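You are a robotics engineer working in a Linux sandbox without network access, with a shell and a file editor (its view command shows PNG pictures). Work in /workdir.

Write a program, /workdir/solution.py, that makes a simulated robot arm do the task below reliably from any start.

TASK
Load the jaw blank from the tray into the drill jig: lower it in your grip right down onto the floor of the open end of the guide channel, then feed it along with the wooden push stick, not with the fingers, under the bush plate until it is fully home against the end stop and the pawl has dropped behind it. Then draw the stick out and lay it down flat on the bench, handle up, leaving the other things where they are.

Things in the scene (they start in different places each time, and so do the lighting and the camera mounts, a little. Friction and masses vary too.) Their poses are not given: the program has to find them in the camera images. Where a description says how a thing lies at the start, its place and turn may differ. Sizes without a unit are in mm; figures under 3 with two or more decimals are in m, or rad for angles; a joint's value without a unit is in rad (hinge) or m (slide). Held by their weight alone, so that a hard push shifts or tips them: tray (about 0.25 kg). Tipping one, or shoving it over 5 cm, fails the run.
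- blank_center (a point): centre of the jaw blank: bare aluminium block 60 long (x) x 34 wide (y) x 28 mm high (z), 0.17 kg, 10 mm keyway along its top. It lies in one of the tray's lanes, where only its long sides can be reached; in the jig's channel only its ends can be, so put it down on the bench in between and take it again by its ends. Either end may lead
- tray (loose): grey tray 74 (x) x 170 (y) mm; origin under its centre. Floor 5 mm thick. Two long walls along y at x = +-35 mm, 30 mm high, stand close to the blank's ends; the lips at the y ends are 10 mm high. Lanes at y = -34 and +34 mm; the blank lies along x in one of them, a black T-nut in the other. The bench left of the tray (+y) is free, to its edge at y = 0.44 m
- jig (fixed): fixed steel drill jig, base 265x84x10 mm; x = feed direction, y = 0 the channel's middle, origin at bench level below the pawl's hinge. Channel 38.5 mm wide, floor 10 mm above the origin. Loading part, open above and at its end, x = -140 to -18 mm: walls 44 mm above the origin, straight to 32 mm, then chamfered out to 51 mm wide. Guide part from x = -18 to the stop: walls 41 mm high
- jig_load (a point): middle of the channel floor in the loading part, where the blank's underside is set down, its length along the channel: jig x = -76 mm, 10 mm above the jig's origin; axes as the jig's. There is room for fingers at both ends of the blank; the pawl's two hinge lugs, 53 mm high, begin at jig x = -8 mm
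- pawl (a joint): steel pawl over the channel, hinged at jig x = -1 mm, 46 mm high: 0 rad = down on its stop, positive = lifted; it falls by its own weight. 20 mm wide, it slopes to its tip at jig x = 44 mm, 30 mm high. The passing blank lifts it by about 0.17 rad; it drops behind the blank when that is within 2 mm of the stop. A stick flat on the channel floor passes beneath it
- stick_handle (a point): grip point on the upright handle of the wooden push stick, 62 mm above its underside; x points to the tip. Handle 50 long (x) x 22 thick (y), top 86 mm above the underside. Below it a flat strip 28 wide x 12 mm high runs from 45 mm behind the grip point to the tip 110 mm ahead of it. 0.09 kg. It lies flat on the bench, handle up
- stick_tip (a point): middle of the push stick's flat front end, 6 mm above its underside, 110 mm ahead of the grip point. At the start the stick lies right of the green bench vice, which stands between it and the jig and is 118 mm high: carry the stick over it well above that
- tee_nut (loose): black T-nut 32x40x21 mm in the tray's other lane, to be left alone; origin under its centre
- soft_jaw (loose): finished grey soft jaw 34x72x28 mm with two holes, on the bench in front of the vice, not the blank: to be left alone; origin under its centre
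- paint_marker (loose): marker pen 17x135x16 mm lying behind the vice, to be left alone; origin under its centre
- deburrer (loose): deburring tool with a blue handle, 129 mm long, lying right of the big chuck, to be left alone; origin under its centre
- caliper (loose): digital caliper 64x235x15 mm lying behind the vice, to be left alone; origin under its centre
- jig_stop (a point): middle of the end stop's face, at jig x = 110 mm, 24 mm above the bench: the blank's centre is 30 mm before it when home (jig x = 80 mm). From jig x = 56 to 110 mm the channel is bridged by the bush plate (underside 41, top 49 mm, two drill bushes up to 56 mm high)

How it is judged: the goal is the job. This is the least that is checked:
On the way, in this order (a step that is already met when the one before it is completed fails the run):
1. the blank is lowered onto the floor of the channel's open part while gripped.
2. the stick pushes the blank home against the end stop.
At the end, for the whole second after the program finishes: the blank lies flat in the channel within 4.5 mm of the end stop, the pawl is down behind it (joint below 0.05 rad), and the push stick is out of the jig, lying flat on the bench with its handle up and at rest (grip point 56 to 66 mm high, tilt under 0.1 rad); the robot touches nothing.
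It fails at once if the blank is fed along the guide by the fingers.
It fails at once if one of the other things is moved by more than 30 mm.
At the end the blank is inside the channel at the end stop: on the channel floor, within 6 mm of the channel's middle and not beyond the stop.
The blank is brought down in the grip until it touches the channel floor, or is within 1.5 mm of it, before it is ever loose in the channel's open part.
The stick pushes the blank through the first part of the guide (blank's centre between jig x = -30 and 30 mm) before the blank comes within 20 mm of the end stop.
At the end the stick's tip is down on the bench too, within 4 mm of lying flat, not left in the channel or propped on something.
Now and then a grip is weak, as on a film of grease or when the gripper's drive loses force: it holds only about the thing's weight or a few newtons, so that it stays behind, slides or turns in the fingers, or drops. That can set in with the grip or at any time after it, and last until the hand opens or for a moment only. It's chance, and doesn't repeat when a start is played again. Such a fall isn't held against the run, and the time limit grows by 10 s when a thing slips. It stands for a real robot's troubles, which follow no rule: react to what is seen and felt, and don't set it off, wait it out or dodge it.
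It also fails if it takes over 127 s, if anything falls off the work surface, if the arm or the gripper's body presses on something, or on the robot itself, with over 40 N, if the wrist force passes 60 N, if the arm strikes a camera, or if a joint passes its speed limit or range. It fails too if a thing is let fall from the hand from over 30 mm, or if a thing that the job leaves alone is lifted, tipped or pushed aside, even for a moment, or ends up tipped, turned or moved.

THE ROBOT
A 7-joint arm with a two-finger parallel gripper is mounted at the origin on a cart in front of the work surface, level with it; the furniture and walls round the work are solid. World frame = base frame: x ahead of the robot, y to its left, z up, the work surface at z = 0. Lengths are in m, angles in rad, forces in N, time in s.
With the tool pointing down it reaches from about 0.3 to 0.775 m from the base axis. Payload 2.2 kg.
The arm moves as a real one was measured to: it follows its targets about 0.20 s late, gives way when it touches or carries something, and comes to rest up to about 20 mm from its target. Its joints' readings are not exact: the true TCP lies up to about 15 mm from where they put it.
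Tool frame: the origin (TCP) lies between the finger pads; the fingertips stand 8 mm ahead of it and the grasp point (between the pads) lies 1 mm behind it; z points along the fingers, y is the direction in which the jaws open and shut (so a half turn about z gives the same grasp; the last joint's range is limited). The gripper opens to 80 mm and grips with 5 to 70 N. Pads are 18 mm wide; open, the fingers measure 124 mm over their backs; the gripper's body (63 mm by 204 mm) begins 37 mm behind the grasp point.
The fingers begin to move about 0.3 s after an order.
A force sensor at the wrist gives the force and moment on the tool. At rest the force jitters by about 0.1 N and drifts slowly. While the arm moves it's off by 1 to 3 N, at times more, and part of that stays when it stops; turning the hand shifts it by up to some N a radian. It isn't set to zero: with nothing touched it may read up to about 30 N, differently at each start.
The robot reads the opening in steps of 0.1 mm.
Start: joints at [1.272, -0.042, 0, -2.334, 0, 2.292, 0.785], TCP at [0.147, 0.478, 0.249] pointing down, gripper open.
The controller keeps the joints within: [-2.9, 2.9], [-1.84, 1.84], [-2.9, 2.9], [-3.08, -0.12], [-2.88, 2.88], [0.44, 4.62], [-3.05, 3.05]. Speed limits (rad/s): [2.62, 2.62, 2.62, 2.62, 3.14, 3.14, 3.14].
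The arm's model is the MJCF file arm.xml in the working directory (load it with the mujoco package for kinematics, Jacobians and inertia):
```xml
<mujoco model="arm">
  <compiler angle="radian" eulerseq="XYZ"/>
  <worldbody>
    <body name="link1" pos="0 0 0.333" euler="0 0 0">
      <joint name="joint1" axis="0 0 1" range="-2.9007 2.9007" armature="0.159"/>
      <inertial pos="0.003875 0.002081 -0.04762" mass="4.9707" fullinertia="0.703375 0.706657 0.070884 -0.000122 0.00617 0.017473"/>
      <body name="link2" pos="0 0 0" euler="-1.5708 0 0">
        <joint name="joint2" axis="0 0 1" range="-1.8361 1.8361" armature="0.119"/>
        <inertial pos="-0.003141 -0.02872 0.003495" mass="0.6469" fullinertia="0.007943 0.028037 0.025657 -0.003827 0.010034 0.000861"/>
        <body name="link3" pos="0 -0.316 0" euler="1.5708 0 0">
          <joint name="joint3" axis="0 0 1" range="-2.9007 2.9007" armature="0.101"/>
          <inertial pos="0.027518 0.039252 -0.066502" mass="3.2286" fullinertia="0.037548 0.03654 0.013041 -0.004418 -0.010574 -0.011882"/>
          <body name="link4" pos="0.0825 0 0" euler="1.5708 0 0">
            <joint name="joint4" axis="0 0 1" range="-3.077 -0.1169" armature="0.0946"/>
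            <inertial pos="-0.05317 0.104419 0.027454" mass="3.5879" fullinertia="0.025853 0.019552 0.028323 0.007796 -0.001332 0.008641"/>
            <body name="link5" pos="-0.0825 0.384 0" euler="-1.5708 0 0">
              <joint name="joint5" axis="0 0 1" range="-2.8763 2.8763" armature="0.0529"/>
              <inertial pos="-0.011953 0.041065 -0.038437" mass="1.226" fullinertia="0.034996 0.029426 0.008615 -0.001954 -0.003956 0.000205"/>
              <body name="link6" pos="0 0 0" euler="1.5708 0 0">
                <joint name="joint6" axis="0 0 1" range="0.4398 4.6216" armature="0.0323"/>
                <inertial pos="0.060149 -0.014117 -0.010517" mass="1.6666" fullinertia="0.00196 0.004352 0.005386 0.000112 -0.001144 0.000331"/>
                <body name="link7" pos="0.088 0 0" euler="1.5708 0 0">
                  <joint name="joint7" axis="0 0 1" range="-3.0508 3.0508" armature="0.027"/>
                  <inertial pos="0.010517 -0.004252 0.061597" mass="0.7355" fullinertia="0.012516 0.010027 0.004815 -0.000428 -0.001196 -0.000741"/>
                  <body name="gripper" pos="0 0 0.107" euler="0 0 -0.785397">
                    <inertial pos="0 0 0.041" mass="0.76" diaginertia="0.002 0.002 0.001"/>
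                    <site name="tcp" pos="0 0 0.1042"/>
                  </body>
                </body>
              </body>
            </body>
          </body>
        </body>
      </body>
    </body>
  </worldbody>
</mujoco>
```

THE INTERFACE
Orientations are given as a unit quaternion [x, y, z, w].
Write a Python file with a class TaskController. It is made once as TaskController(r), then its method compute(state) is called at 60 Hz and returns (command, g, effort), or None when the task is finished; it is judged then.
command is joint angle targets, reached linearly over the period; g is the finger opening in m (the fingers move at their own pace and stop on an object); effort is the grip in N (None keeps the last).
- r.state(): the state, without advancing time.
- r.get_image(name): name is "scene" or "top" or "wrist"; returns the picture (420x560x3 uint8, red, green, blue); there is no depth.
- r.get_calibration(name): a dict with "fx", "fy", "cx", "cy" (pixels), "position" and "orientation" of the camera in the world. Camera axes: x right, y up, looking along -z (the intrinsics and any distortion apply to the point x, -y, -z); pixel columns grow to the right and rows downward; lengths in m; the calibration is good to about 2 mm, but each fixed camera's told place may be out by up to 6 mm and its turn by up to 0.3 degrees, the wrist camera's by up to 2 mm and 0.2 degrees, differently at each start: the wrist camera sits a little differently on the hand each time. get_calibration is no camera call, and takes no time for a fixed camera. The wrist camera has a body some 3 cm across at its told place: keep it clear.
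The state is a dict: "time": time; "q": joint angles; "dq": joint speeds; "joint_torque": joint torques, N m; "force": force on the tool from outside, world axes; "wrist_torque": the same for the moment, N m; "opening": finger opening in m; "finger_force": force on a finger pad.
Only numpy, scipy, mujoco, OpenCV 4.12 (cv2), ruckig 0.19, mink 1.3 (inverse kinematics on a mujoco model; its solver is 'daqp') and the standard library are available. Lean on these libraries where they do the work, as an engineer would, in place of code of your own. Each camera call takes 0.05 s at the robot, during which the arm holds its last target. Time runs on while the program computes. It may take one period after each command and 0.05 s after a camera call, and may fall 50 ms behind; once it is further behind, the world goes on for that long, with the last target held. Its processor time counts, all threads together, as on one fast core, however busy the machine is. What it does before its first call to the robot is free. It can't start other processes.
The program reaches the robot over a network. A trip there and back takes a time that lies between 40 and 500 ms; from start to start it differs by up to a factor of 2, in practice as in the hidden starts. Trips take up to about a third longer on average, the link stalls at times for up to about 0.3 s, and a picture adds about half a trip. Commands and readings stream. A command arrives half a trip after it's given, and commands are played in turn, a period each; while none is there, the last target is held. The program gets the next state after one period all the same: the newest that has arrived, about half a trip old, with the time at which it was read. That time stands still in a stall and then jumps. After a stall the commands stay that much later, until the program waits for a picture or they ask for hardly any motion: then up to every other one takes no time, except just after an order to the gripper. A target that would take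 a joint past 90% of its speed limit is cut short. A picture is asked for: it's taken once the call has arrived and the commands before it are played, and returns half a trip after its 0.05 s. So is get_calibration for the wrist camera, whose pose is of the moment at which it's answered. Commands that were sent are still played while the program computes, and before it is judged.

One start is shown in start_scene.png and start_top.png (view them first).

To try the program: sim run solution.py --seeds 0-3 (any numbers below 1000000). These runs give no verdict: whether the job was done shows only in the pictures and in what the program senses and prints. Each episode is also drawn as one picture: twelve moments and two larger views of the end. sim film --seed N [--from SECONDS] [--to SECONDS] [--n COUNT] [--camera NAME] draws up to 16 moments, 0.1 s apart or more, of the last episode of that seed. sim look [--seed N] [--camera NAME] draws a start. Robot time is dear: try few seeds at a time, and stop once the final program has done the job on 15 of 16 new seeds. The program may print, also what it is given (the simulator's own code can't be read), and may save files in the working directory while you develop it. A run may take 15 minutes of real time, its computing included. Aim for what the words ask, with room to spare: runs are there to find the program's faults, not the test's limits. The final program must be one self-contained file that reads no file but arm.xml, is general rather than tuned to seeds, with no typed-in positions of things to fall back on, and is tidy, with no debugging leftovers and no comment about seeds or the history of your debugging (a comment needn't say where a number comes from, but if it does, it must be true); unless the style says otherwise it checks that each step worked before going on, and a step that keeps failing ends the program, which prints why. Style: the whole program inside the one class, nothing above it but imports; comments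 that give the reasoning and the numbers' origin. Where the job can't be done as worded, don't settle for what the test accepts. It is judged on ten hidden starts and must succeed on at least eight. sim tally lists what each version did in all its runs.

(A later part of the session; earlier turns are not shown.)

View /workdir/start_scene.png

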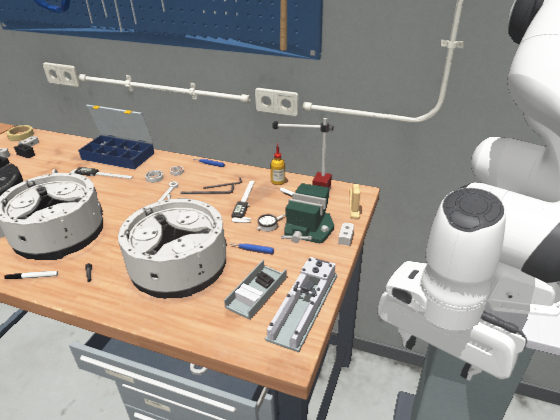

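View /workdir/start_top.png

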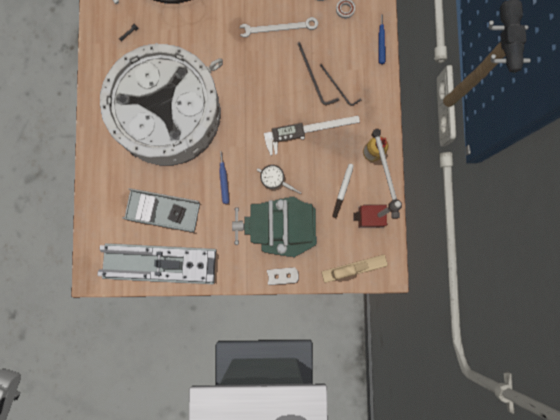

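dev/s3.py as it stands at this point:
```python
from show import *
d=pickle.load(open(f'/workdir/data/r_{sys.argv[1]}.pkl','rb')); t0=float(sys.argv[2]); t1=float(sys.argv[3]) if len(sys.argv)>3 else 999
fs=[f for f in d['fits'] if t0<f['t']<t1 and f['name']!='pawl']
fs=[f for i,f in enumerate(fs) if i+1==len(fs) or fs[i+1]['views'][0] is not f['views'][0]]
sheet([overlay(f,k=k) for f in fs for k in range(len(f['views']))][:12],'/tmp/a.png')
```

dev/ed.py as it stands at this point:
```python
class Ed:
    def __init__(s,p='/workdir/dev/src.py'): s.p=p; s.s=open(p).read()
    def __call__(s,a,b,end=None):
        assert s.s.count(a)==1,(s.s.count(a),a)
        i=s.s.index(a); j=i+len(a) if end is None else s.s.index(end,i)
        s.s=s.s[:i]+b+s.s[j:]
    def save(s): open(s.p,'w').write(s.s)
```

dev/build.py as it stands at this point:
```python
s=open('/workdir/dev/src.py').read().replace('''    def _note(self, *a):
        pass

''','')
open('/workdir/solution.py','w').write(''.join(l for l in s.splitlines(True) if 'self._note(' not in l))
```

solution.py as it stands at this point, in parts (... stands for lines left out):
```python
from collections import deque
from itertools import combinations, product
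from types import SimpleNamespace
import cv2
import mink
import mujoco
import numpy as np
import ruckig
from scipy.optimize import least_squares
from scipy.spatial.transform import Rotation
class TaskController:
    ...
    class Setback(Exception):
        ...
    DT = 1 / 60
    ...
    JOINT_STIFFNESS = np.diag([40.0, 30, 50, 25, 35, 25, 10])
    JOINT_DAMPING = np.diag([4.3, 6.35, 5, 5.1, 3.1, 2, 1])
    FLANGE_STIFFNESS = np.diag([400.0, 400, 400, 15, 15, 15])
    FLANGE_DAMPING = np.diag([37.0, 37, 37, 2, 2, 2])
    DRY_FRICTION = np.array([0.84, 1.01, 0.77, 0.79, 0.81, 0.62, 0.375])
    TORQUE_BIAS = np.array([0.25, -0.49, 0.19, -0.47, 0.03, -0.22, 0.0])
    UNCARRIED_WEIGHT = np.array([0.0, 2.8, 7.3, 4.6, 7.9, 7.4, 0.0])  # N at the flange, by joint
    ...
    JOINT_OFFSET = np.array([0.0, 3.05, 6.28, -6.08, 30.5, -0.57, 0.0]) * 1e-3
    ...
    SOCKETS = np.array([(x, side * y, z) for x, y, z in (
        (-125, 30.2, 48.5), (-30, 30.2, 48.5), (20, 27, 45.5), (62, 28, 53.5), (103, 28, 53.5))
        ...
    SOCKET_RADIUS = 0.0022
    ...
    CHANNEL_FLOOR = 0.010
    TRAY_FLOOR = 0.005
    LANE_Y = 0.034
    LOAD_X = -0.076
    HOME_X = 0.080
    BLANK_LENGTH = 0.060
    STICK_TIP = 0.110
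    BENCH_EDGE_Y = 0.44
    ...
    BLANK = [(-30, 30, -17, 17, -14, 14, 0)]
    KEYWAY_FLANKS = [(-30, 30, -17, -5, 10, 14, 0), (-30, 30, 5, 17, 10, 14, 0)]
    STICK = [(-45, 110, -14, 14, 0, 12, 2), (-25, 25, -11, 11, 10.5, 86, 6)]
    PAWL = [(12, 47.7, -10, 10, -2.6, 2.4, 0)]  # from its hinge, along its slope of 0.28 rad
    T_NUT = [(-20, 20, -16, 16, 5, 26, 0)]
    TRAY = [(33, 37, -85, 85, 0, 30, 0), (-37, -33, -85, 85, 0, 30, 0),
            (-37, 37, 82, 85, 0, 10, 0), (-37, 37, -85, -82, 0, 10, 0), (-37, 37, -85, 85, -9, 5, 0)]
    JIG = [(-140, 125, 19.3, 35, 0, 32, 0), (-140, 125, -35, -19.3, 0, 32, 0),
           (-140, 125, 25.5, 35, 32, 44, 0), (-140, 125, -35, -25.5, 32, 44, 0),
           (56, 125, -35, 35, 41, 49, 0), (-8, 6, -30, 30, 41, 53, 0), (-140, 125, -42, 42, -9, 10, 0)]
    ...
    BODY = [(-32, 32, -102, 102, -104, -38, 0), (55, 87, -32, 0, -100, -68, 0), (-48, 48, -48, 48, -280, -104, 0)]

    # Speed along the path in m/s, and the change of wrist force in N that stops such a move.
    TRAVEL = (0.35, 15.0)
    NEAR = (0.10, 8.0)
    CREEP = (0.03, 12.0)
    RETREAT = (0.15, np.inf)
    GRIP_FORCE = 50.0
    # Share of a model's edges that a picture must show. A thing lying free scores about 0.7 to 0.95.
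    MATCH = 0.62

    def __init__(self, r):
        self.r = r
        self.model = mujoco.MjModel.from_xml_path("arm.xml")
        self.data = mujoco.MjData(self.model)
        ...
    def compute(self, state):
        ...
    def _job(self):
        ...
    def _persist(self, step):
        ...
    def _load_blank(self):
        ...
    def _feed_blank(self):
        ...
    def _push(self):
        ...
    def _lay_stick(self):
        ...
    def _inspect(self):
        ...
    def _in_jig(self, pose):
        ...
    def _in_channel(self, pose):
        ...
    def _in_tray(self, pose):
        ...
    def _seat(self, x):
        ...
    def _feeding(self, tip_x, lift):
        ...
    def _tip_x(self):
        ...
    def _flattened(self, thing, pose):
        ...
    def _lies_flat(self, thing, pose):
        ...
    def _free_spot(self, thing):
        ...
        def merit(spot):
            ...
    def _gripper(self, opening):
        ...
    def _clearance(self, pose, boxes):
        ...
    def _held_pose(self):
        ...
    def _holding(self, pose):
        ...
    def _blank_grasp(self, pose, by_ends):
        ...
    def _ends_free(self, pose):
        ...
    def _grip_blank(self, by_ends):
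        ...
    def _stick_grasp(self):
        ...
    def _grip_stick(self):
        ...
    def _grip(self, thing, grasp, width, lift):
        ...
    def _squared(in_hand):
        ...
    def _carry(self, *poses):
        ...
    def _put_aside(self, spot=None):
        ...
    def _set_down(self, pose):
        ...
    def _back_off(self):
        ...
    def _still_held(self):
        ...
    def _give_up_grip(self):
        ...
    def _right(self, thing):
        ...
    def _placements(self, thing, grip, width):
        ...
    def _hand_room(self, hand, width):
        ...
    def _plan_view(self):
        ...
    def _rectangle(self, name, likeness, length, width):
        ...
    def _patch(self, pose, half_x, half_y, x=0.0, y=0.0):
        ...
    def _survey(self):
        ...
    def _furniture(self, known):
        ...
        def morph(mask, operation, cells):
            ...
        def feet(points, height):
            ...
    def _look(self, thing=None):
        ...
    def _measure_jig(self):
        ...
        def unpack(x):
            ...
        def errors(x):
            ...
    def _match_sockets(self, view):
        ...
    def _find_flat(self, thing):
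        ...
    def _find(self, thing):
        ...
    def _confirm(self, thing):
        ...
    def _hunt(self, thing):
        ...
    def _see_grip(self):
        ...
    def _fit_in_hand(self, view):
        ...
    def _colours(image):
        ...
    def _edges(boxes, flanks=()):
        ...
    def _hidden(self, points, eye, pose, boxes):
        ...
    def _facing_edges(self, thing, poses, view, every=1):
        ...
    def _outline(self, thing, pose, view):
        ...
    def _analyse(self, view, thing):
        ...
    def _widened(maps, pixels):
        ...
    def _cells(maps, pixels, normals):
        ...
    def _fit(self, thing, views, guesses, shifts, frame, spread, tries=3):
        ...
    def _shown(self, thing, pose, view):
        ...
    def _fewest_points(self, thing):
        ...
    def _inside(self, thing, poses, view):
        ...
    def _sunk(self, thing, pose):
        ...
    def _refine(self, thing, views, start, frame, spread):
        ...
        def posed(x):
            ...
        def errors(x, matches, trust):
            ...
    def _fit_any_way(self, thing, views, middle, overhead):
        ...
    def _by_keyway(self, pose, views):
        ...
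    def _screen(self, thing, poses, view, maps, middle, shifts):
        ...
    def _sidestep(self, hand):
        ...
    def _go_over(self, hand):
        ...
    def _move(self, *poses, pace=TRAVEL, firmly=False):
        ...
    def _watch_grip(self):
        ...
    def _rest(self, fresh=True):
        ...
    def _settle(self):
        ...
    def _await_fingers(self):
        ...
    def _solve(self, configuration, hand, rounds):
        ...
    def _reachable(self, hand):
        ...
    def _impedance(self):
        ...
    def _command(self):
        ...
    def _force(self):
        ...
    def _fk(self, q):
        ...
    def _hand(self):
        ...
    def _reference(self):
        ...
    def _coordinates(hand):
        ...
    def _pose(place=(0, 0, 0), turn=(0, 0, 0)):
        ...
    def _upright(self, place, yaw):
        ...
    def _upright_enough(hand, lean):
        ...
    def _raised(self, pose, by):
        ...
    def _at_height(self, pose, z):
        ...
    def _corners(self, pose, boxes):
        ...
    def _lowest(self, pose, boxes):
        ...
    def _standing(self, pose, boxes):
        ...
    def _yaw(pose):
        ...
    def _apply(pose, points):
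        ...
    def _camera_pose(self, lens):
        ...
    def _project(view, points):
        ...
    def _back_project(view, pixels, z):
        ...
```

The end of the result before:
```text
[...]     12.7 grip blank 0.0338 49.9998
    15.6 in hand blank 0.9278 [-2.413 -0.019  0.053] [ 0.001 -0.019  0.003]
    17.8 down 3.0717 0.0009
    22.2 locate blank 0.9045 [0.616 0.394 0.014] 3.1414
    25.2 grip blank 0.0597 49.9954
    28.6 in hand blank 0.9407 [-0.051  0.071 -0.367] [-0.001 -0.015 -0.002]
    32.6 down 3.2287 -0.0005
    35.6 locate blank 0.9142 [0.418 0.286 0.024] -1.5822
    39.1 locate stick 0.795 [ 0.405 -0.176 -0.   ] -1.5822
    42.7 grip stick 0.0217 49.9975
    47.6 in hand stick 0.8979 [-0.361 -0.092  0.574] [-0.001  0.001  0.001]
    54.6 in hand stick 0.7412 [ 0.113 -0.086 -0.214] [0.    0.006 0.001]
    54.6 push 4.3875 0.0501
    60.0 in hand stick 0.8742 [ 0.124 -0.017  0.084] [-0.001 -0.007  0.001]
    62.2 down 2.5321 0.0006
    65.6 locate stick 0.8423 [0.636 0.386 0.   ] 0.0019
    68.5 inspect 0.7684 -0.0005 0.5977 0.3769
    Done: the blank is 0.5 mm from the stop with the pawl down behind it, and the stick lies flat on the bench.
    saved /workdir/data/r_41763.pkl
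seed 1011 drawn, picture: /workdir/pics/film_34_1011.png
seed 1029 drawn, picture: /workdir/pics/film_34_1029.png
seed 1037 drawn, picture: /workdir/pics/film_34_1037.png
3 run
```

```bash
cd /workdir; export OMP_NUM_THREADS=1 OPENBLAS_NUM_THREADS=1; python dev/show.py data/r_43486.pkl 38 62; python dev/s3.py 43486 36 54
```

View /tmp/b.png

View /tmp/a.png

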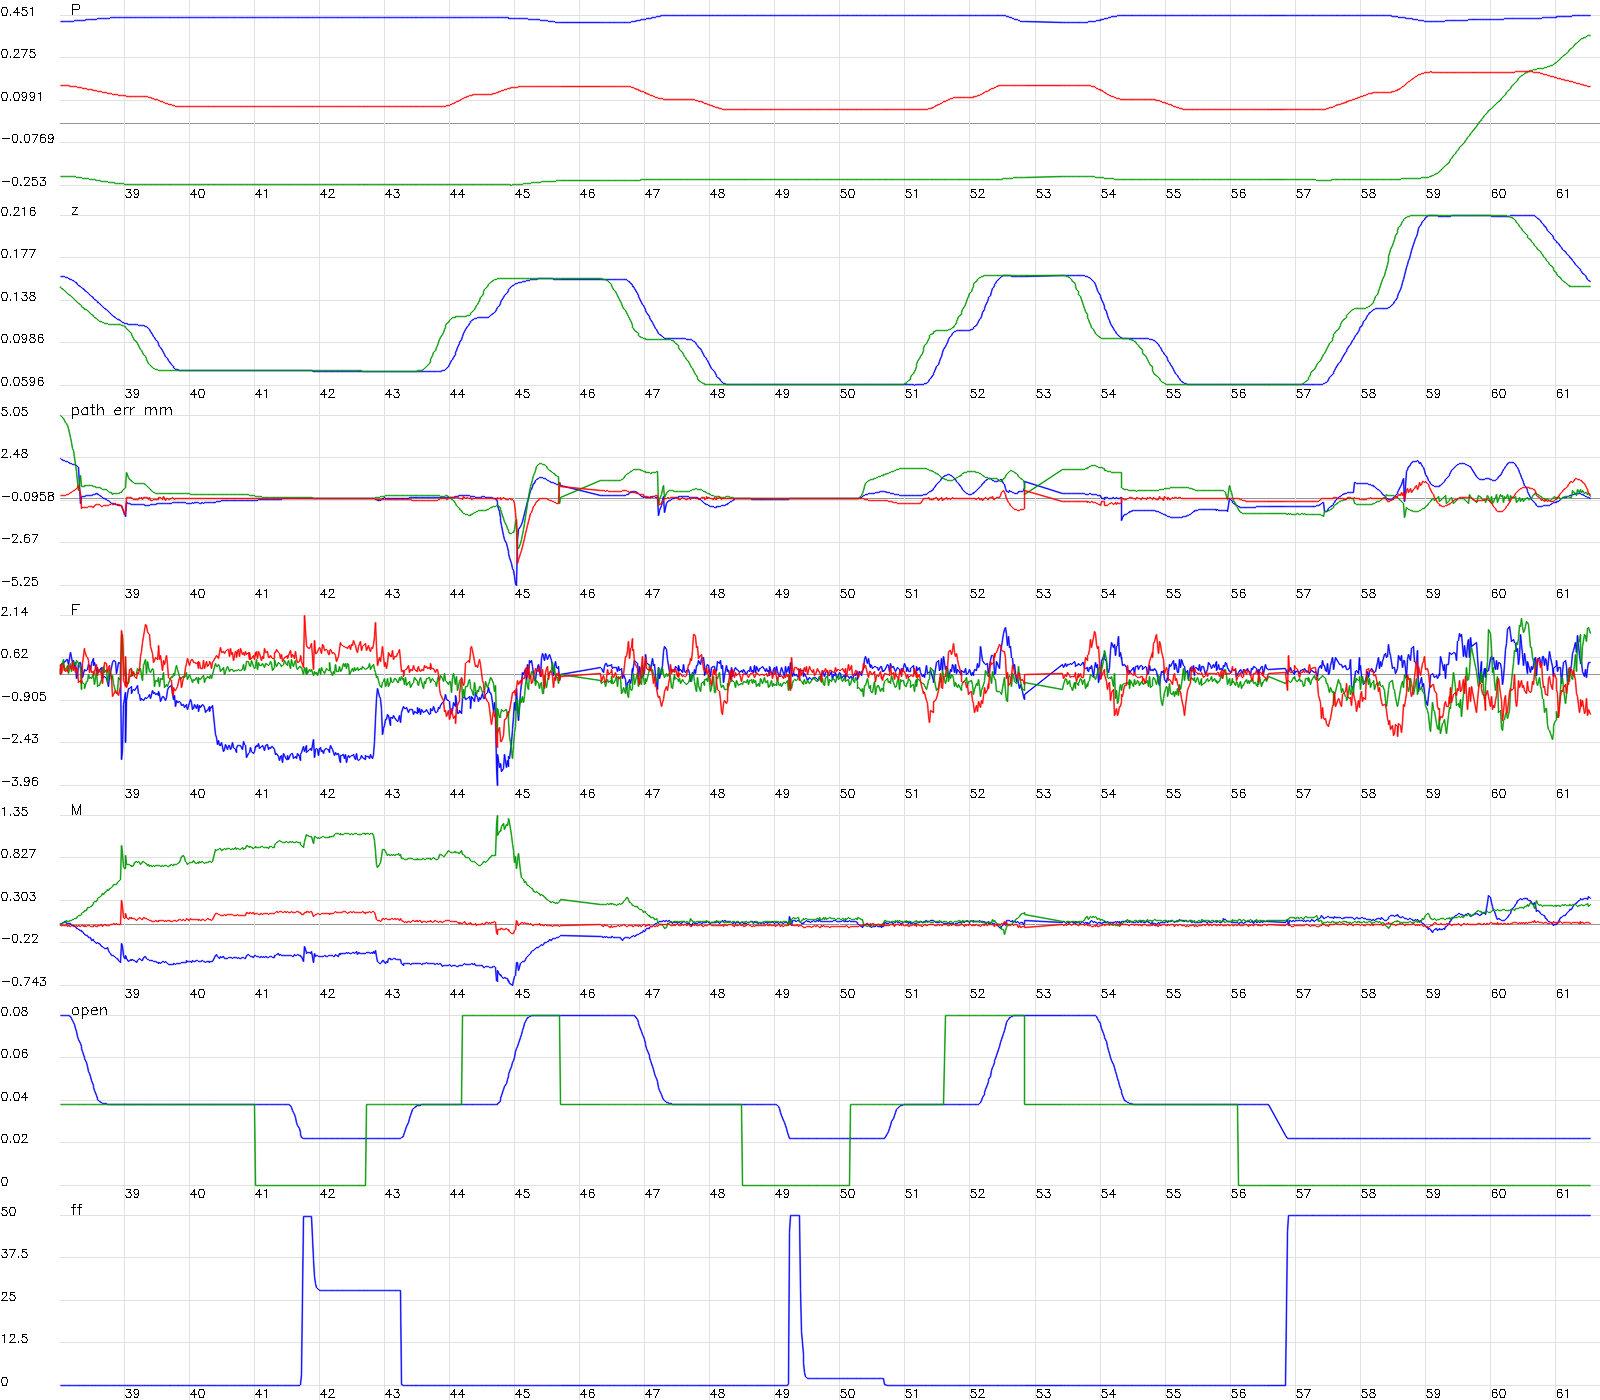

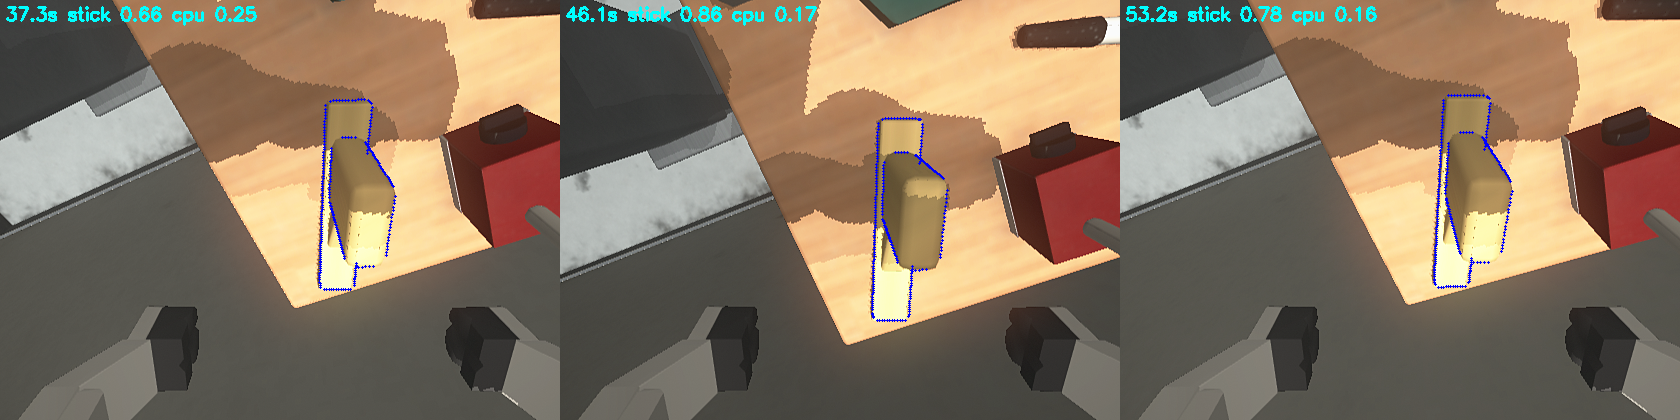

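```bash
cd /workdir/dev; cat > /tmp/e.py <<'E'
import sys; sys.path.insert(0,'/workdir/dev')
from ed import Ed
rep=Ed()
rep("# Share of a model's edges that a picture must show. A thing lying free scores about 0.7 to 0.95.","# Share of a model's edges that a picture must show. True fits of things lying free scored 0.66 and more.")
rep.save()
E
python /tmp/e.py; python build.py; cd ..; awk 'length>120{print FNR": "length}' solution.py; sed -n 95,165p solution.py; sed -n 575,600p solution.py; sed -n 650,775p solution.py
```

```text
            name="blank", boxes=self.BLANK, edges=self._edges(self.BLANK, self.KEYWAY_FLANKS), weight=1.7,
            grip_point=(0, 0, 0), widths=(0.060, 0.034, 0.028), topple=0.5, pose=None, doubt=0.012, spot=None)
        self.stick = SimpleNamespace(
            name="stick", boxes=self.STICK, edges=self._edges(self.STICK), weight=0.9,
            grip_point=(0, 0, 0.062), widths=(0.050, 0.022), topple=0.15, pose=None, doubt=0.020, spot=None)
        self.pawl = SimpleNamespace(name="pawl", boxes=self.PAWL, edges=self._edges(self.PAWL))
        self.held, self.in_hand, self.held_width = None, np.eye(4), 0.0
        self.jig = self.tray = self.obstacles = self.overhead = None
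        self.opening = 0.08
        self.forces = deque(maxlen=6)

        self.state = r.state()
        self.lens = r.get_calibration("wrist")
        self.trip = np.clip(r.state()["time"] - self.state["time"], 0.25, 0.5)
        self.mount = np.linalg.inv(self._fk(self.state["q"])) @ self._camera_pose(self.lens)
        self.offset = self.JOINT_OFFSET.copy()
        self.parked = self._hand()
        self.ik.update(self.state["q"] + self.offset)
        self.elbow_task.set_target(self.ik.q)
        self.path.current_position = self._coordinates(self.parked)
        self.q_ref, self.dq_ref = self.ik.q, np.zeros(7)
        self.sliding, self.trim = np.zeros(7), np.zeros(7)
        self.job = self._job()

    def compute(self, state):
        self.state = state
        self.forces.append(state["force"])
        try:
            next(self.job)
        except StopIteration:
            return None
        except self.Setback as why:
            print(f"Stopped: {why}.")
            return None
        return self._command(), self.opening, self.GRIP_FORCE

    # ---------------------------------------------------------------- the job

    def _job(self):
        self._survey()
        yield from self._persist(self._measure_jig)
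        yield from self._persist(self._load_blank)
        for _ in range(2):
            yield from self._persist(self._feed_blank)
            yield from self._persist(self._lay_stick)
            short, pawl_down = yield from self._inspect()
            if short < 0.002 and pawl_down:
                print(f"Done: the blank is {1e3 * abs(short):.1f} mm from the stop with the pawl down behind it, "
                      "and the stick lies flat on the bench.")
                return
            # Feeding again takes 35 s of the 127 allowed.
            if self.state["time"] > 90:
                break
        raise self.Setback("the blank is not seen home with the pawl down")

    def _persist(self, step):
        """Runs a step until it works. A step starts from wherever the last try left things."""
        for _ in range(6):
            try:
                return (yield from step())
            except self.Setback as why:
                print(f"At {self.state['time']:.0f} s {why}.")
                reason = why
                yield from self._back_off()
        raise self.Setback(f"six tries failed, the last because {reason}")

    def _load_blank(self):
        blank = self.blank
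        if self.held:
            yield from self._put_aside()
        yield from self._find_flat(blank)
            out = np.maximum(np.abs(u * np.cos(yaw) + v * np.sin(yaw)) - length / 2,
                             np.abs(v * np.cos(yaw) - u * np.sin(yaw)) - width / 2)
            inside, margin = (out < 0) * (1.0 + 2 * (out > -0.01)), (out > 0) & (out < 0.01)
            kernel = (inside / inside.sum() - margin / margin.sum()).astype(np.float32)
            _, score, _, (col, row) = cv2.minMaxLoc(cv2.filter2D(likeness, -1, kernel))
            best = max(best, (score, row, col, yaw))
        score, row, col, yaw = best
        if score < 0.2:
            raise self.Setback(f"the {name} is not to be seen from above")
        return self._pose(self.overhead.grid[row, col] * (1, 1, 0), (0, 0, yaw))

    def _patch(self, pose, half_x, half_y, x=0.0, y=0.0):
        """The plan's cells in a rectangle about (x, y) of this frame."""
        local = self._apply(np.linalg.inv(pose), self.overhead.grid)
        return (np.abs(local[..., 0] - x) < half_x) & (np.abs(local[..., 1] - y) < half_y)

    def _survey(self):
        """Rough poses of everything, good to about 15 mm."""
        plan = self.overhead = self._plan_view()
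        grey = np.clip(1.6 - 2 * plan.warm, 0, 1)
        middle = self._rectangle("jig", grey, 0.265, 0.082)
        grey[self._patch(middle, 0.137, 0.046)] = 0
        self.tray = self._rectangle("tray", grey, 0.170, 0.074) @ self._pose(turn=(0, 0, np.pi / 2))
        # The blank is bright and the T-nut black.
        lane = max((-self.LANE_Y, self.LANE_Y),
                   key=lambda y: plan.light[self._patch(self.tray, 0.018, 0.014, y=y)].mean())

    def _look(self, thing=None):
        """A wrist picture with the hand at rest, made ready for matching this thing."""
        yield from self._rest(fresh=False)
        image = self.r.get_image("wrist")
        self.state = self.r.state()
        hand = self._hand()
        view = SimpleNamespace(image=image, lens=self.lens, pose=hand @ self.mount, hand=hand,
                               q=self.state["q"], opening=self.state["opening"])
        return self._analyse(view, thing) if thing else view

    def _measure_jig(self):
        """Fits the jig's pose and the wrist camera's seat on the hand to the screw sockets.

        Two views a quarter turn apart tell an offset of the camera from one of the jig.
        """
        sightings = []
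        for place, turn in (((-0.03, 0, 0.20), np.pi), ((-0.01, 0.02, 0.17), -np.pi / 2)):
            yield from self._move(self._upright(self.jig @ (*place, 1), self._yaw(self.jig) + turn))
            view = yield from self._look()
            # The screws are unevenly spaced, so they also tell which way the jig feeds.
            reverse = self.jig @ self._pose((2 * self.JIG_MIDDLE_X, 0, 0), (0, 0, np.pi))
            matches = [(jig, *self._match_sockets(view, jig)) for jig in (self.jig, reverse)]
            self.jig, points, pixels = max(matches, key=lambda m: len(m[1]))
            if len(points) < 5:
                raise self.Setback("too few of the jig's screws are to be seen")
            sightings.append((view.q, points, pixels))
        # What may be wrong: jig x, y, yaw; the camera's place and turn; the joint offsets.
        spread = np.r_[0.02, 0.02, 0.1, [0.0015] * 3, [0.002] * 3, [0.001] * 7]

        def unpack(x):
            x = x * spread
            return (self.jig @ self._pose((*x[:2], 0), (0, 0, x[2])),
                    self.mount @ self._pose(x[3:6], x[6:9]), self.offset + x[9:])

        def errors(x):
            jig, mount, offset = unpack(x)
            rows = [self._project(SimpleNamespace(lens=self.lens, pose=self._fk(q + offset) @ mount),
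                                  self._apply(jig, points)) - pixels for q, points, pixels in sightings]
            return np.r_[np.concatenate(rows).ravel() / 0.3, x]

        fit = least_squares(errors, least_squares(errors, np.zeros(len(spread))).x, loss="cauchy")
        miss = 0.3 * np.median(np.abs(fit.fun[:-len(spread)]))
        if miss > 1.0:
            raise self.Setback("the two wrist views of the jig disagree")
        rough = self.jig
        self.jig, self.mount, self.offset = unpack(fit.x)
        # The overhead camera's error is much the same all over the bench.
        shift = self.overhead.shift = self.jig[:3, 3] - rough[:3, 3]
        for pose in (self.tray, self.blank.pose, self.stick.pose):
            pose[:3, 3] += shift
        self.obstacles = np.r_[self.obstacles + shift, self._apply(self.jig, self._edges(self.JIG)[0][::3])]

    def _match_sockets(self, view, jig):
        """The sockets that are seen of a jig near this pose, in its frame, and their pixels."""
        height, grey, blobs = self.SOCKETS[:, 2].mean(), view.image.mean(axis=2), []
        # Light and shade vary, so take round dark blobs of the right size at any threshold.
        for level in 10 * 1.12 ** np.arange(24):
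            _, _, stats, centres = cv2.connectedComponentsWithStats((grey < level).astype(np.uint8), connectivity=4)
            w, h, area = stats[:, 2:].T
            ray = self._back_project(view, centres, height) - view.pose[:3, 3]
            depth = ray @ view.pose[:3, 2]
            share = area / (np.pi * (self.SOCKET_RADIUS * view.lens["fx"] / depth) ** 2 * -ray[:, 2] / depth)
            blobs.extend(centres[(share > 0.6) & (share < 1.6) & (area > 0.6 * w * h) & (w < 2 * h) & (h < 2 * w)])
        blobs = np.reshape(blobs, (-1, 2))
        seen = np.stack([self._apply(np.linalg.inv(jig), self._back_project(view, blobs, z))[:, :2]
                         for z in self.SOCKETS[:, 2]])
        # Every pairing of a blob with a socket proposes a shift of the jig, and the others vote on it.
        best, pairs = 0.0, np.zeros((len(self.SOCKETS), len(blobs)), bool)
        for yaw in np.arange(-0.08, 0.081, 0.02):
            shifts = seen - self._apply(self._pose(turn=(0, 0, yaw)), self.SOCKETS)[:, None, :2]
            for shift in shifts[np.linalg.norm(shifts, axis=2) < 0.035]:
                distance = np.linalg.norm(shifts - shift, axis=2)
                votes = np.exp(-(distance.min(axis=1) / 0.003) ** 2).sum()
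                if votes > best:
                    best, pairs = votes, distance < 0.003
        found = pairs.any(axis=1)
        return self.SOCKETS[found], np.array([np.median(blobs[row], axis=0) for row in pairs[found]])

    def _find_flat(self, thing):
        """Finds the thing and, if a slip has left it askew, rights it first."""
        for _ in range(4):
            yield from self._find(thing)
            if self._lies_flat(thing, thing.pose):
                return
            print(f"At {self.state['time']:.0f} s the {thing.name} lies askew.")
            yield from self._right(thing)
        raise self.Setback(f"the {thing.name} will not lie flat")

    def _find(self, thing):
        """Looks for the thing lying flat where it is thought to be; failing that, hunts for it."""
        thing.pose = self._flattened(thing, thing.pose)
        if thing.doubt == np.inf or not (yield from self._confirm(thing)):
            yield from self._hunt(thing)
        thing.doubt = 0.010

    def _confirm(self, thing):
        """Whether one wrist picture shows the thing flat and within its doubt; if so, corrects its pose."""
        flat = thing.pose
        if thing is self.blank:
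            hand = self._raised(self._blank_grasp(flat, by_ends=not self._in_tray(flat)), 0.075)
        else:
            # From a little to the robot's side the handle does not hide the strip.
            hand = self._sidestep(self._raised(self._stick_grasp(), 0.10))
        fallen = thing.doubt > 0.02
        if fallen:
            # It may have landed on top of something.
            hand = self._raised(hand, 0.03)
        self.opening = 0.08
        yield from self._go_over(hand)
        view = yield from self._look(thing)
        steps = np.arange(-thing.doubt, thing.doubt + 1e-4, 0.001)
        shifts = np.array([(x, y, 0) for x in steps for y in steps])
        turns = np.arange(-14, 14.1, 1) * 0.04
        guesses = [flat @ self._pose(turn=(0, 0, a)) for a in turns[np.abs(turns) < 0.05 + 12 * thing.doubt]]
        frame = self._pose(flat[:3, 3])
        score, pose = self._fit(thing, [view], guesses, shifts, frame, (10, 10, 0.2, 0.5, 0.5, 100))
        # After a fall a flat fit could be a near miss of a tilted thing, so it must be a good one.
        if score < self.MATCH + 0.1 * fallen or not self._lies_flat(thing, pose):
            return False
        thing.pose = self._by_keyway(pose, [view]) if thing is self.blank and fallen else pose
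        return True

    def _hunt(self, thing):
        """Finds a fallen thing wherever and however it lies.
```

```bash
cd /workdir; md5sum solution.py; sim run solution.py --seeds 301-304 2>&1 | cut -c1-190
```

```text
d67351228cfe252b003fcf83234c56d9  solution.py
seed 301: ran (67.87 s, 3.96 s of it while the program computed)
  peaks (forces smoothed over 0.04 s; joint_speed as a share of its limit): {'wrist_N': 6.79, 'joint_speed': 0.52}
  printed:
    Done: the blank is 0.4 mm from the stop with the pawl down behind it, and the stick lies flat on the bench.
seed 302: ran (75.33 s, 3.48 s of it while the program computed)
  peaks (forces smoothed over 0.04 s; joint_speed as a share of its limit): {'wrist_N': 6.56, 'joint_speed': 0.53}
  printed:
    At 26 s the grip on the blank felt weak.
    Done: the blank is 0.6 mm from the stop with the pawl down behind it, and the stick lies flat on the bench.
seed 303: ran (71.03 s, 3.68 s of it while the program computed)
  peaks (forces smoothed over 0.04 s; joint_speed as a share of its limit): {'wrist_N': 8.53, 'joint_speed': 0.5}
  printed:
    Done: the blank is 0.5 mm from the stop with the pawl down behind it, and the stick lies flat on the bench.
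seed 304: ran (67.44 s, 4.11 s of it while the program computed)
  peaks (forces smoothed over 0.04 s; joint_speed as a share of its limit): {'wrist_N': 6.97, 'joint_speed': 0.62}
  printed:
    Done: the blank is 0.6 mm from the stop with the pawl down behind it, and the stick lies flat on the bench.
seed 301 drawn, picture: /workdir/pics/film_38_301.png
seed 302 drawn, picture: /workdir/pics/film_38_302.png
seed 303 drawn, picture: /workdir/pics/film_38_303.png
seed 304 drawn, picture: /workdir/pics/film_38_304.png
4 run
```

```bash
cd /workdir; sim run solution.py --seeds 305-308 2>&1 | cut -c1-190
```

```text
seed 305: ran (76.02 s, 3.48 s of it while the program computed)
  peaks (forces smoothed over 0.04 s; joint_speed as a share of its limit): {'wrist_N': 7.06, 'joint_speed': 0.52}
  printed:
    At 26 s the grip on the blank felt weak.
    Done: the blank is 0.4 mm from the stop with the pawl down behind it, and the stick lies flat on the bench.
seed 306: ran (71.71 s, 3.55 s of it while the program computed)
  peaks (forces smoothed over 0.04 s; joint_speed as a share of its limit): {'wrist_N': 6.56, 'joint_speed': 0.62}
  printed:
    Done: the blank is 0.6 mm from the stop with the pawl down behind it, and the stick lies flat on the bench.
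seed 307: ran (67.28 s, 3.37 s of it while the program computed)
  peaks (forces smoothed over 0.04 s; joint_speed as a share of its limit): {'wrist_N': 5.19, 'joint_speed': 0.53}
  printed:
    Done: the blank is 0.4 mm from the stop with the pawl down behind it, and the stick lies flat on the bench.
seed 308: ran (67.88 s, 4.43 s of it while the program computed)
  peaks (forces smoothed over 0.04 s; joint_speed as a share of its limit): {'wrist_N': 8.82, 'joint_speed': 0.52}
  printed:
    Done: the blank is 0.4 mm from the stop with the pawl down behind it, and the stick lies flat on the bench.
seed 305 drawn, picture: /workdir/pics/film_42_305.png
seed 306 drawn, picture: /workdir/pics/film_42_306.png
seed 307 drawn, picture: /workdir/pics/film_42_307.png
seed 308 drawn, picture: /workdir/pics/film_42_308.png
4 run
```

```bash
cd /workdir; cat > dev/ends.py <<'E'
import sys,glob,cv2,numpy as np,os
ims=[]
for s in sys.argv[1:]:
    f=max(glob.glob(f'/workdir/pics/film_*_{s}.png'),key=os.path.getmtime); im=cv2.imread(f)[675:]
    o=np.hstack([im[200:450,0:600],im[110:360,680:1060]]).copy(); cv2.putText(o,s,(5,25),0,.8,(0,255,255),2); ims.append(o)
cv2.imwrite('/tmp/a.png',np.vstack([np.hstack(ims[i:i+2]) for i in range(0,len(ims),2)]))
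E
python dev/ends.py 301 302 303 304 305 306 307 308
```

View /tmp/a.png

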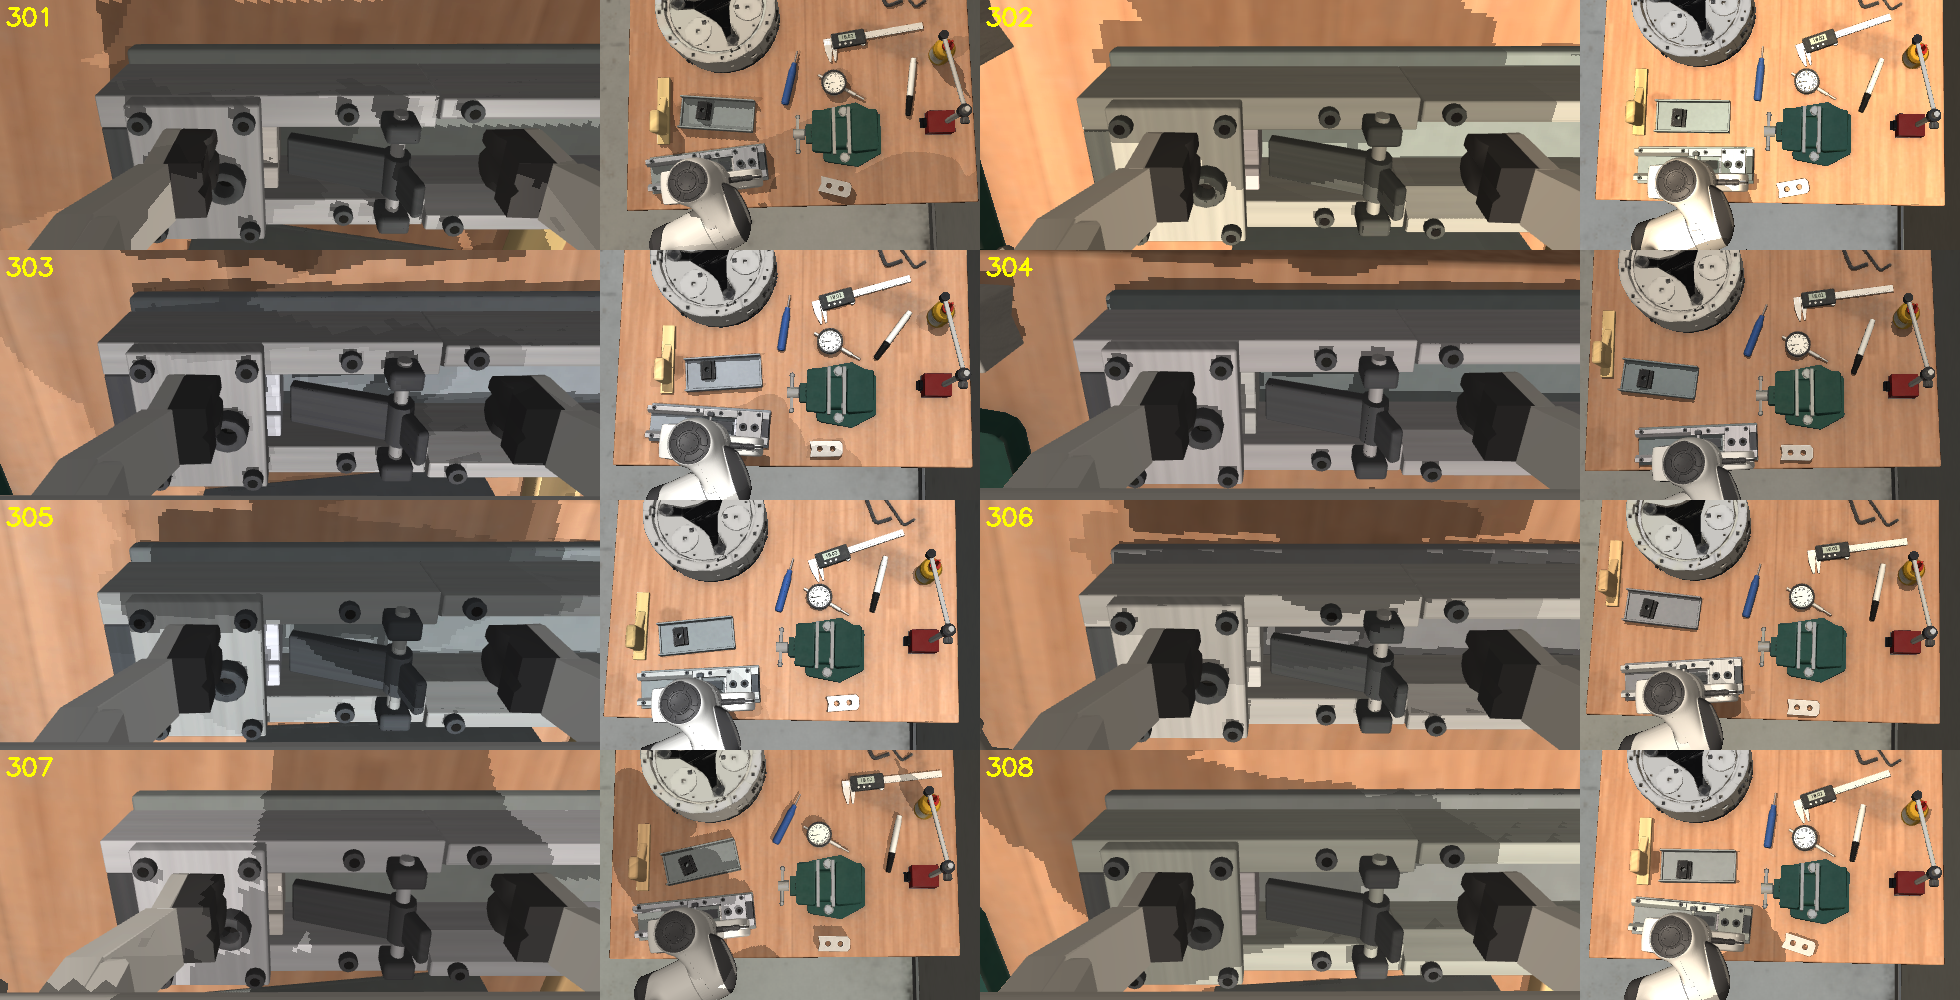

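```bash
cd /workdir; sim run solution.py --seeds 309-312 2>&1 | cut -c1-190
```

```text
seed 309: ran (65.93 s, 3.32 s of it while the program computed)
  peaks (forces smoothed over 0.04 s; joint_speed as a share of its limit): {'wrist_N': 6.6, 'joint_speed': 0.54}
  printed:
    Done: the blank is 0.8 mm from the stop with the pawl down behind it, and the stick lies flat on the bench.
seed 310: ran (69.19 s, 4.14 s of it while the program computed)
  peaks (forces smoothed over 0.04 s; joint_speed as a share of its limit): {'wrist_N': 6.54, 'joint_speed': 0.47}
  printed:
    Done: the blank is 0.6 mm from the stop with the pawl down behind it, and the stick lies flat on the bench.
seed 311: ran (73.38 s, 4.43 s of it while the program computed)
  peaks (forces smoothed over 0.04 s; joint_speed as a share of its limit): {'wrist_N': 7.09, 'joint_speed': 0.51}
  printed:
    At 40 s the grip on the stick felt weak.
    Done: the blank is 0.4 mm from the stop with the pawl down behind it, and the stick lies flat on the bench.
seed 312: ran (66.19 s, 3.84 s of it while the program computed)
  peaks (forces smoothed over 0.04 s; joint_speed as a share of its limit): {'wrist_N': 7.14, 'joint_speed': 0.56}
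  printed:
    Done: the blank is 0.6 mm from the stop with the pawl down behind it, and the stick lies flat on the bench.
seed 309 drawn, picture: /workdir/pics/film_46_309.png
seed 310 drawn, picture: /workdir/pics/film_46_310.png
seed 311 drawn, picture: /workdir/pics/film_46_311.png
seed 312 drawn, picture: /workdir/pics/film_46_312.png
4 run
```

```bash
cd /workdir; sim run solution.py --seeds 313-316 2>&1 | cut -c1-190; python dev/ends.py 309 310 311 312 313 314 315 316; sim tally; md5sum solution.py
```

View /tmp/a.png

```text
seed 313: ran (77.15 s, 3.83 s of it while the program computed)
  peaks (forces smoothed over 0.04 s; joint_speed as a share of its limit): {'wrist_N': 7.61, 'joint_speed': 0.45}
  printed:
    At 43 s the grip on the stick felt weak.
    Done: the blank is 0.4 mm from the stop with the pawl down behind it, and the stick lies flat on the bench.
seed 314: ran (68.04 s, 4.57 s of it while the program computed)
  peaks (forces smoothed over 0.04 s; joint_speed as a share of its limit): {'wrist_N': 7.44, 'joint_speed': 0.53}
  printed:
    Done: the blank is 0.4 mm from the stop with the pawl down behind it, and the stick lies flat on the bench.
seed 315: ran (102.94 s, 7.65 s of it while the program computed)
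  peaks (forces smoothed over 0.04 s; joint_speed as a share of its limit): {'wrist_N': 5.53, 'joint_speed': 0.55}
  printed:
    At 29 s the blank has shifted too far for the fingers to fit the channel.
    At 46 s the blank has shifted too far for the fingers to fit the channel.
    At 64 s the blank has shifted too far for the fingers to fit the channel.
    At 80 s the blank has shifted too far for the fingers to fit the channel.
    At 97 s the blank has shifted too far for the fingers to fit the channel.
    At 100 s the blank is not made out in the fingers.
    Stopped: six tries failed, the last because the blank is not made out in the fingers.
seed 316: ran (65.21 s, 3.1 s of it while the program computed)
  peaks (forces smoothed over 0.04 s; joint_speed as a share of its limit): {'wrist_N': 7.12, 'joint_speed': 0.48}
  printed:
    Done: the blank is 0.5 mm from the stop with the pawl down behind it, and the stick lies flat on the bench.
seed 313 drawn, picture: /workdir/pics/film_50_313.png
seed 314 drawn, picture: /workdir/pics/film_50_314.png
seed 315 drawn, picture: /workdir/pics/film_50_315.png
seed 316 drawn, picture: /workdir/pics/film_50_316.png
4 run
versions 1-2: 3 runs
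version 3, dev/p2.py: 1 runs, on seeds 3; peak wrist force 1 N, highest fall 0 mm, largest shift of a thing to be left alone 0 mm
version 4, dev/run.py: 5 runs, on seeds 1-5; peak wrist force 9 N, highest fall 0 mm, largest shift of a thing to be left alone 0 mm
version 5, dev/run.py: 4 runs, on seeds 6,20,27,30; peak wrist force 11 N, highest fall 0 mm, largest shift of a thing to be left alone 0 mm
version 6, dev/f1.py: 2 runs, on seeds 27; peak wrist force 10 N, highest fall 24 mm, largest shift of a thing to be left alone 14 mm
version 7, dev/f2.py: 1 runs, on seeds 13; peak wrist force 20 N, highest fall 90 mm, largest shift of a thing to be left alone 0 mm
version 8, dev/f3.py: 1 runs, on seeds 26; peak wrist force 7 N, highest fall 32 mm, largest shift of a thing to be left alone 0 mm
version 9, dev/run.py: 7 runs, on seeds 101-104,1011,1029,1037; peak wrist force 8 N, highest fall 0 mm, largest shift of a thing to be left alone 0 mm
version 10, dev/f4.py: 1 runs, on seeds 103; peak wrist force 8 N, highest fall 675 mm, largest shift of a thing to be left alone 0 mm
version 11, solution.py: 4 runs, on seeds 201-204; peak wrist force 16 N, highest fall 1 mm, largest shift of a thing to be left alone 0 mm
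version 12, dev/short.py: 1 runs, on seeds 203; peak wrist force 6 N, highest fall 0 mm, largest shift of a thing to be left alone 0 mm
version 13, solution.py: 4 runs, on seeds 203,205-207; peak wrist force 8 N, highest fall 0 mm, largest shift of a thing to be left alone 0 mm
version 14, solution.py as it stands: 16 runs, on seeds 301-316; peak wrist force 9 N, highest fall 2 mm, largest shift of a thing to be left alone 1 mm
d67351228cfe252b003fcf83234c56d9  solution.py
```

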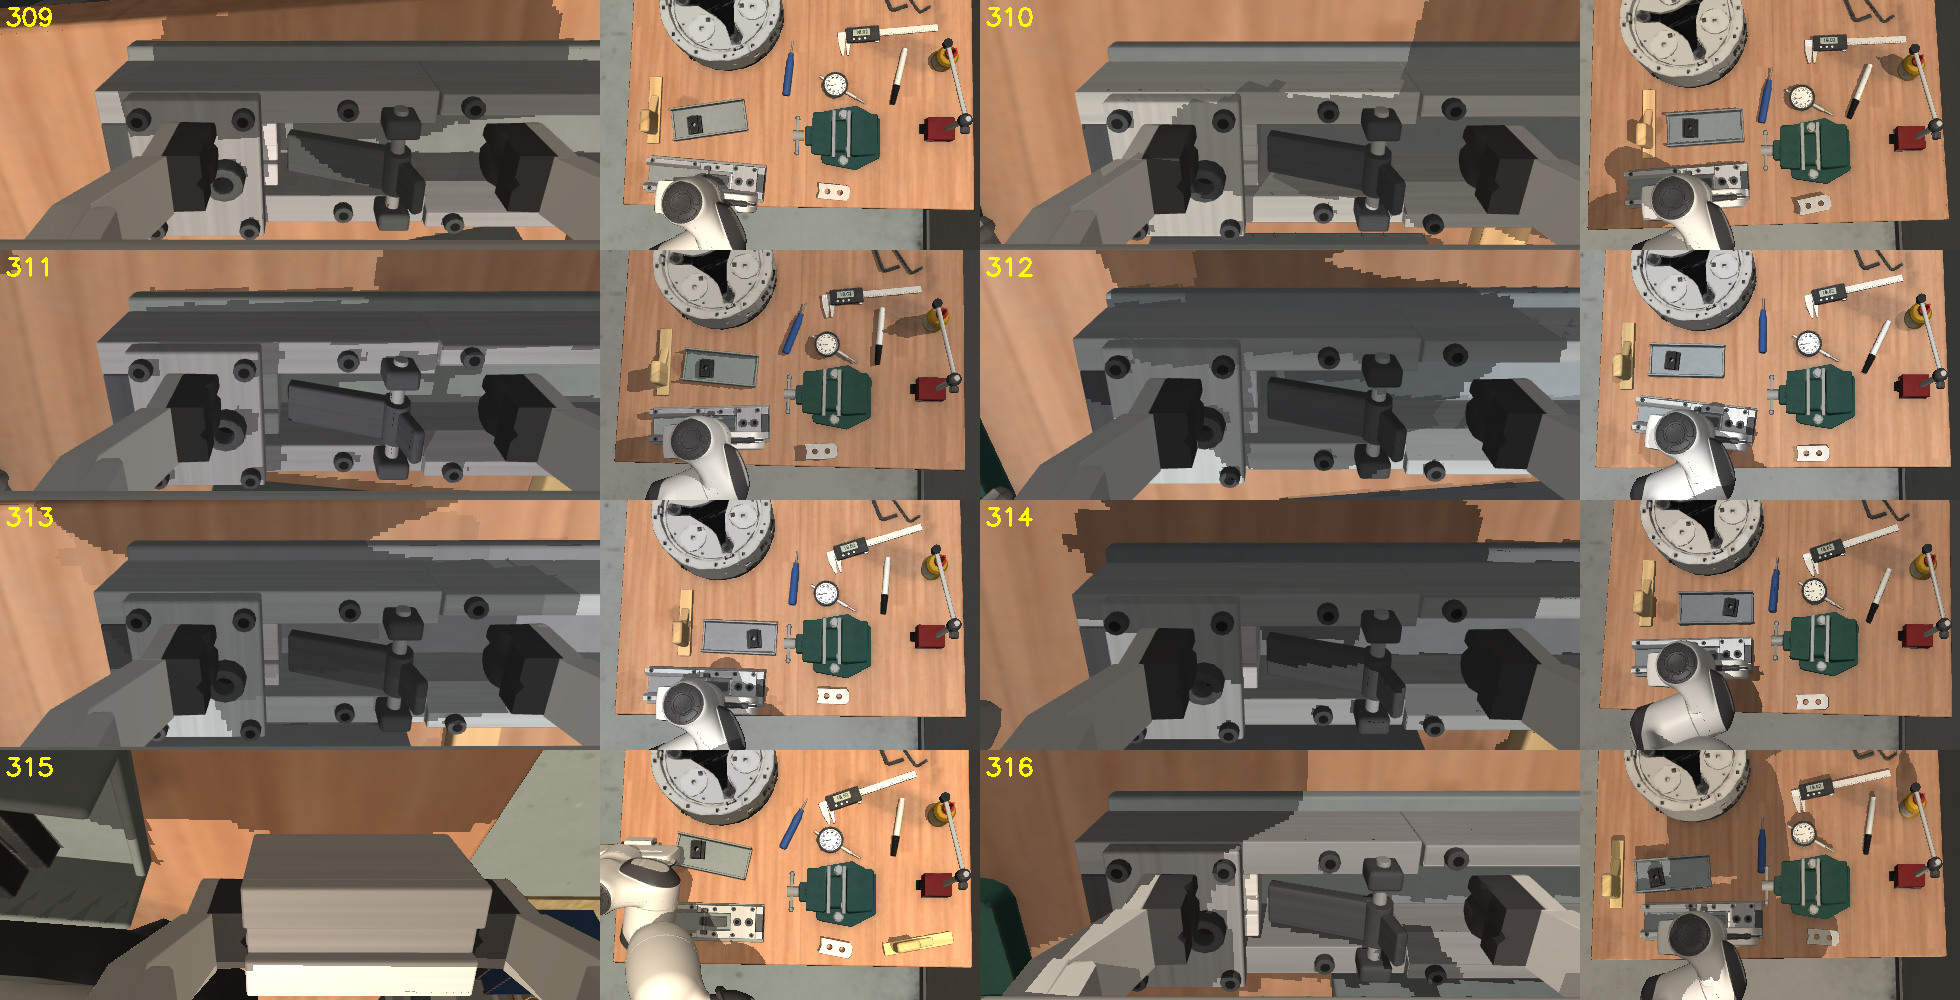

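```bash
cd /workdir; p=$(sim film --seed 315 --from 24 --to 46.5 --n 16 --camera wrist | sed 's/picture: //'); cp $p /tmp/b.png; grep -n -i "seed\|debug\|_note\|pickle\|open(" solution.py; wc -l solution.py; md5sum solution.py
```

View /tmp/b.png

```text
1303 solution.py
d67351228cfe252b003fcf83234c56d9  solution.py
```

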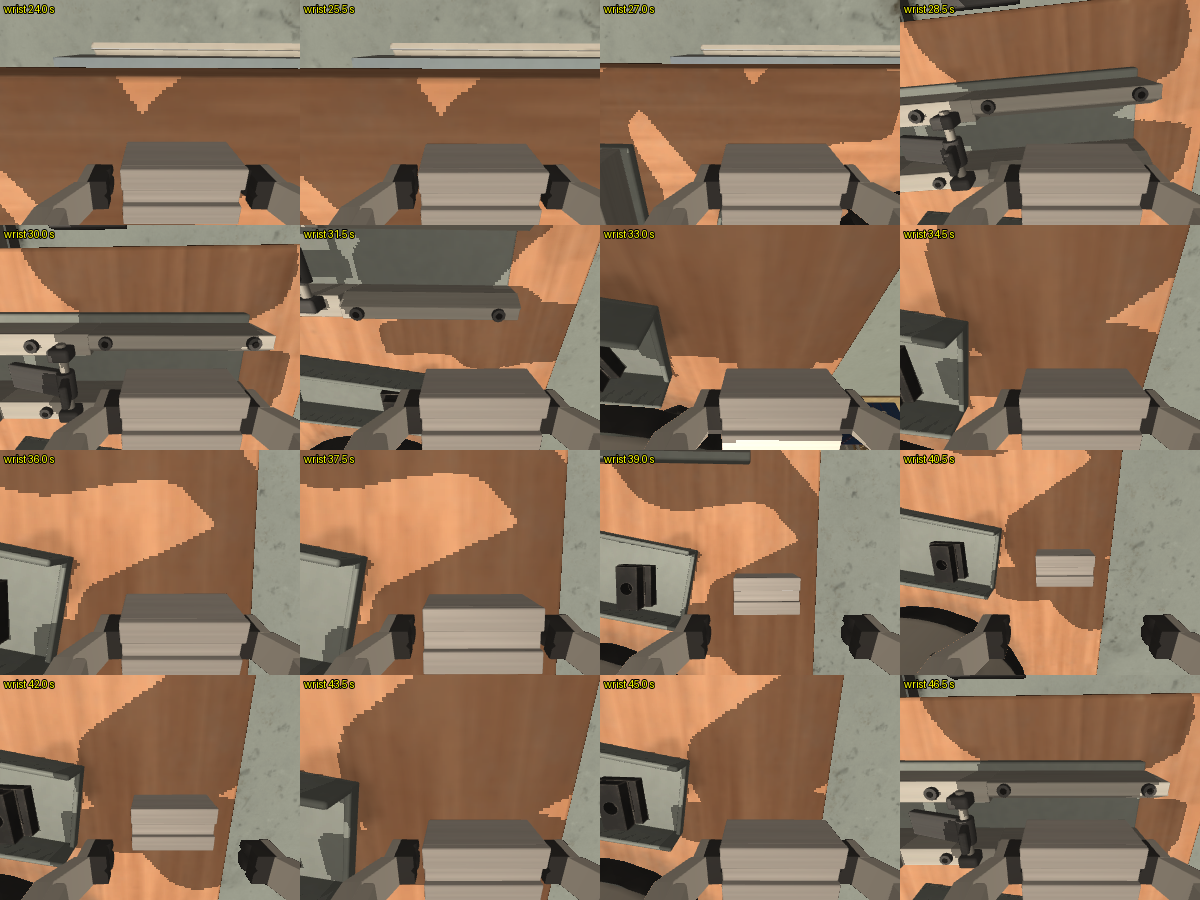

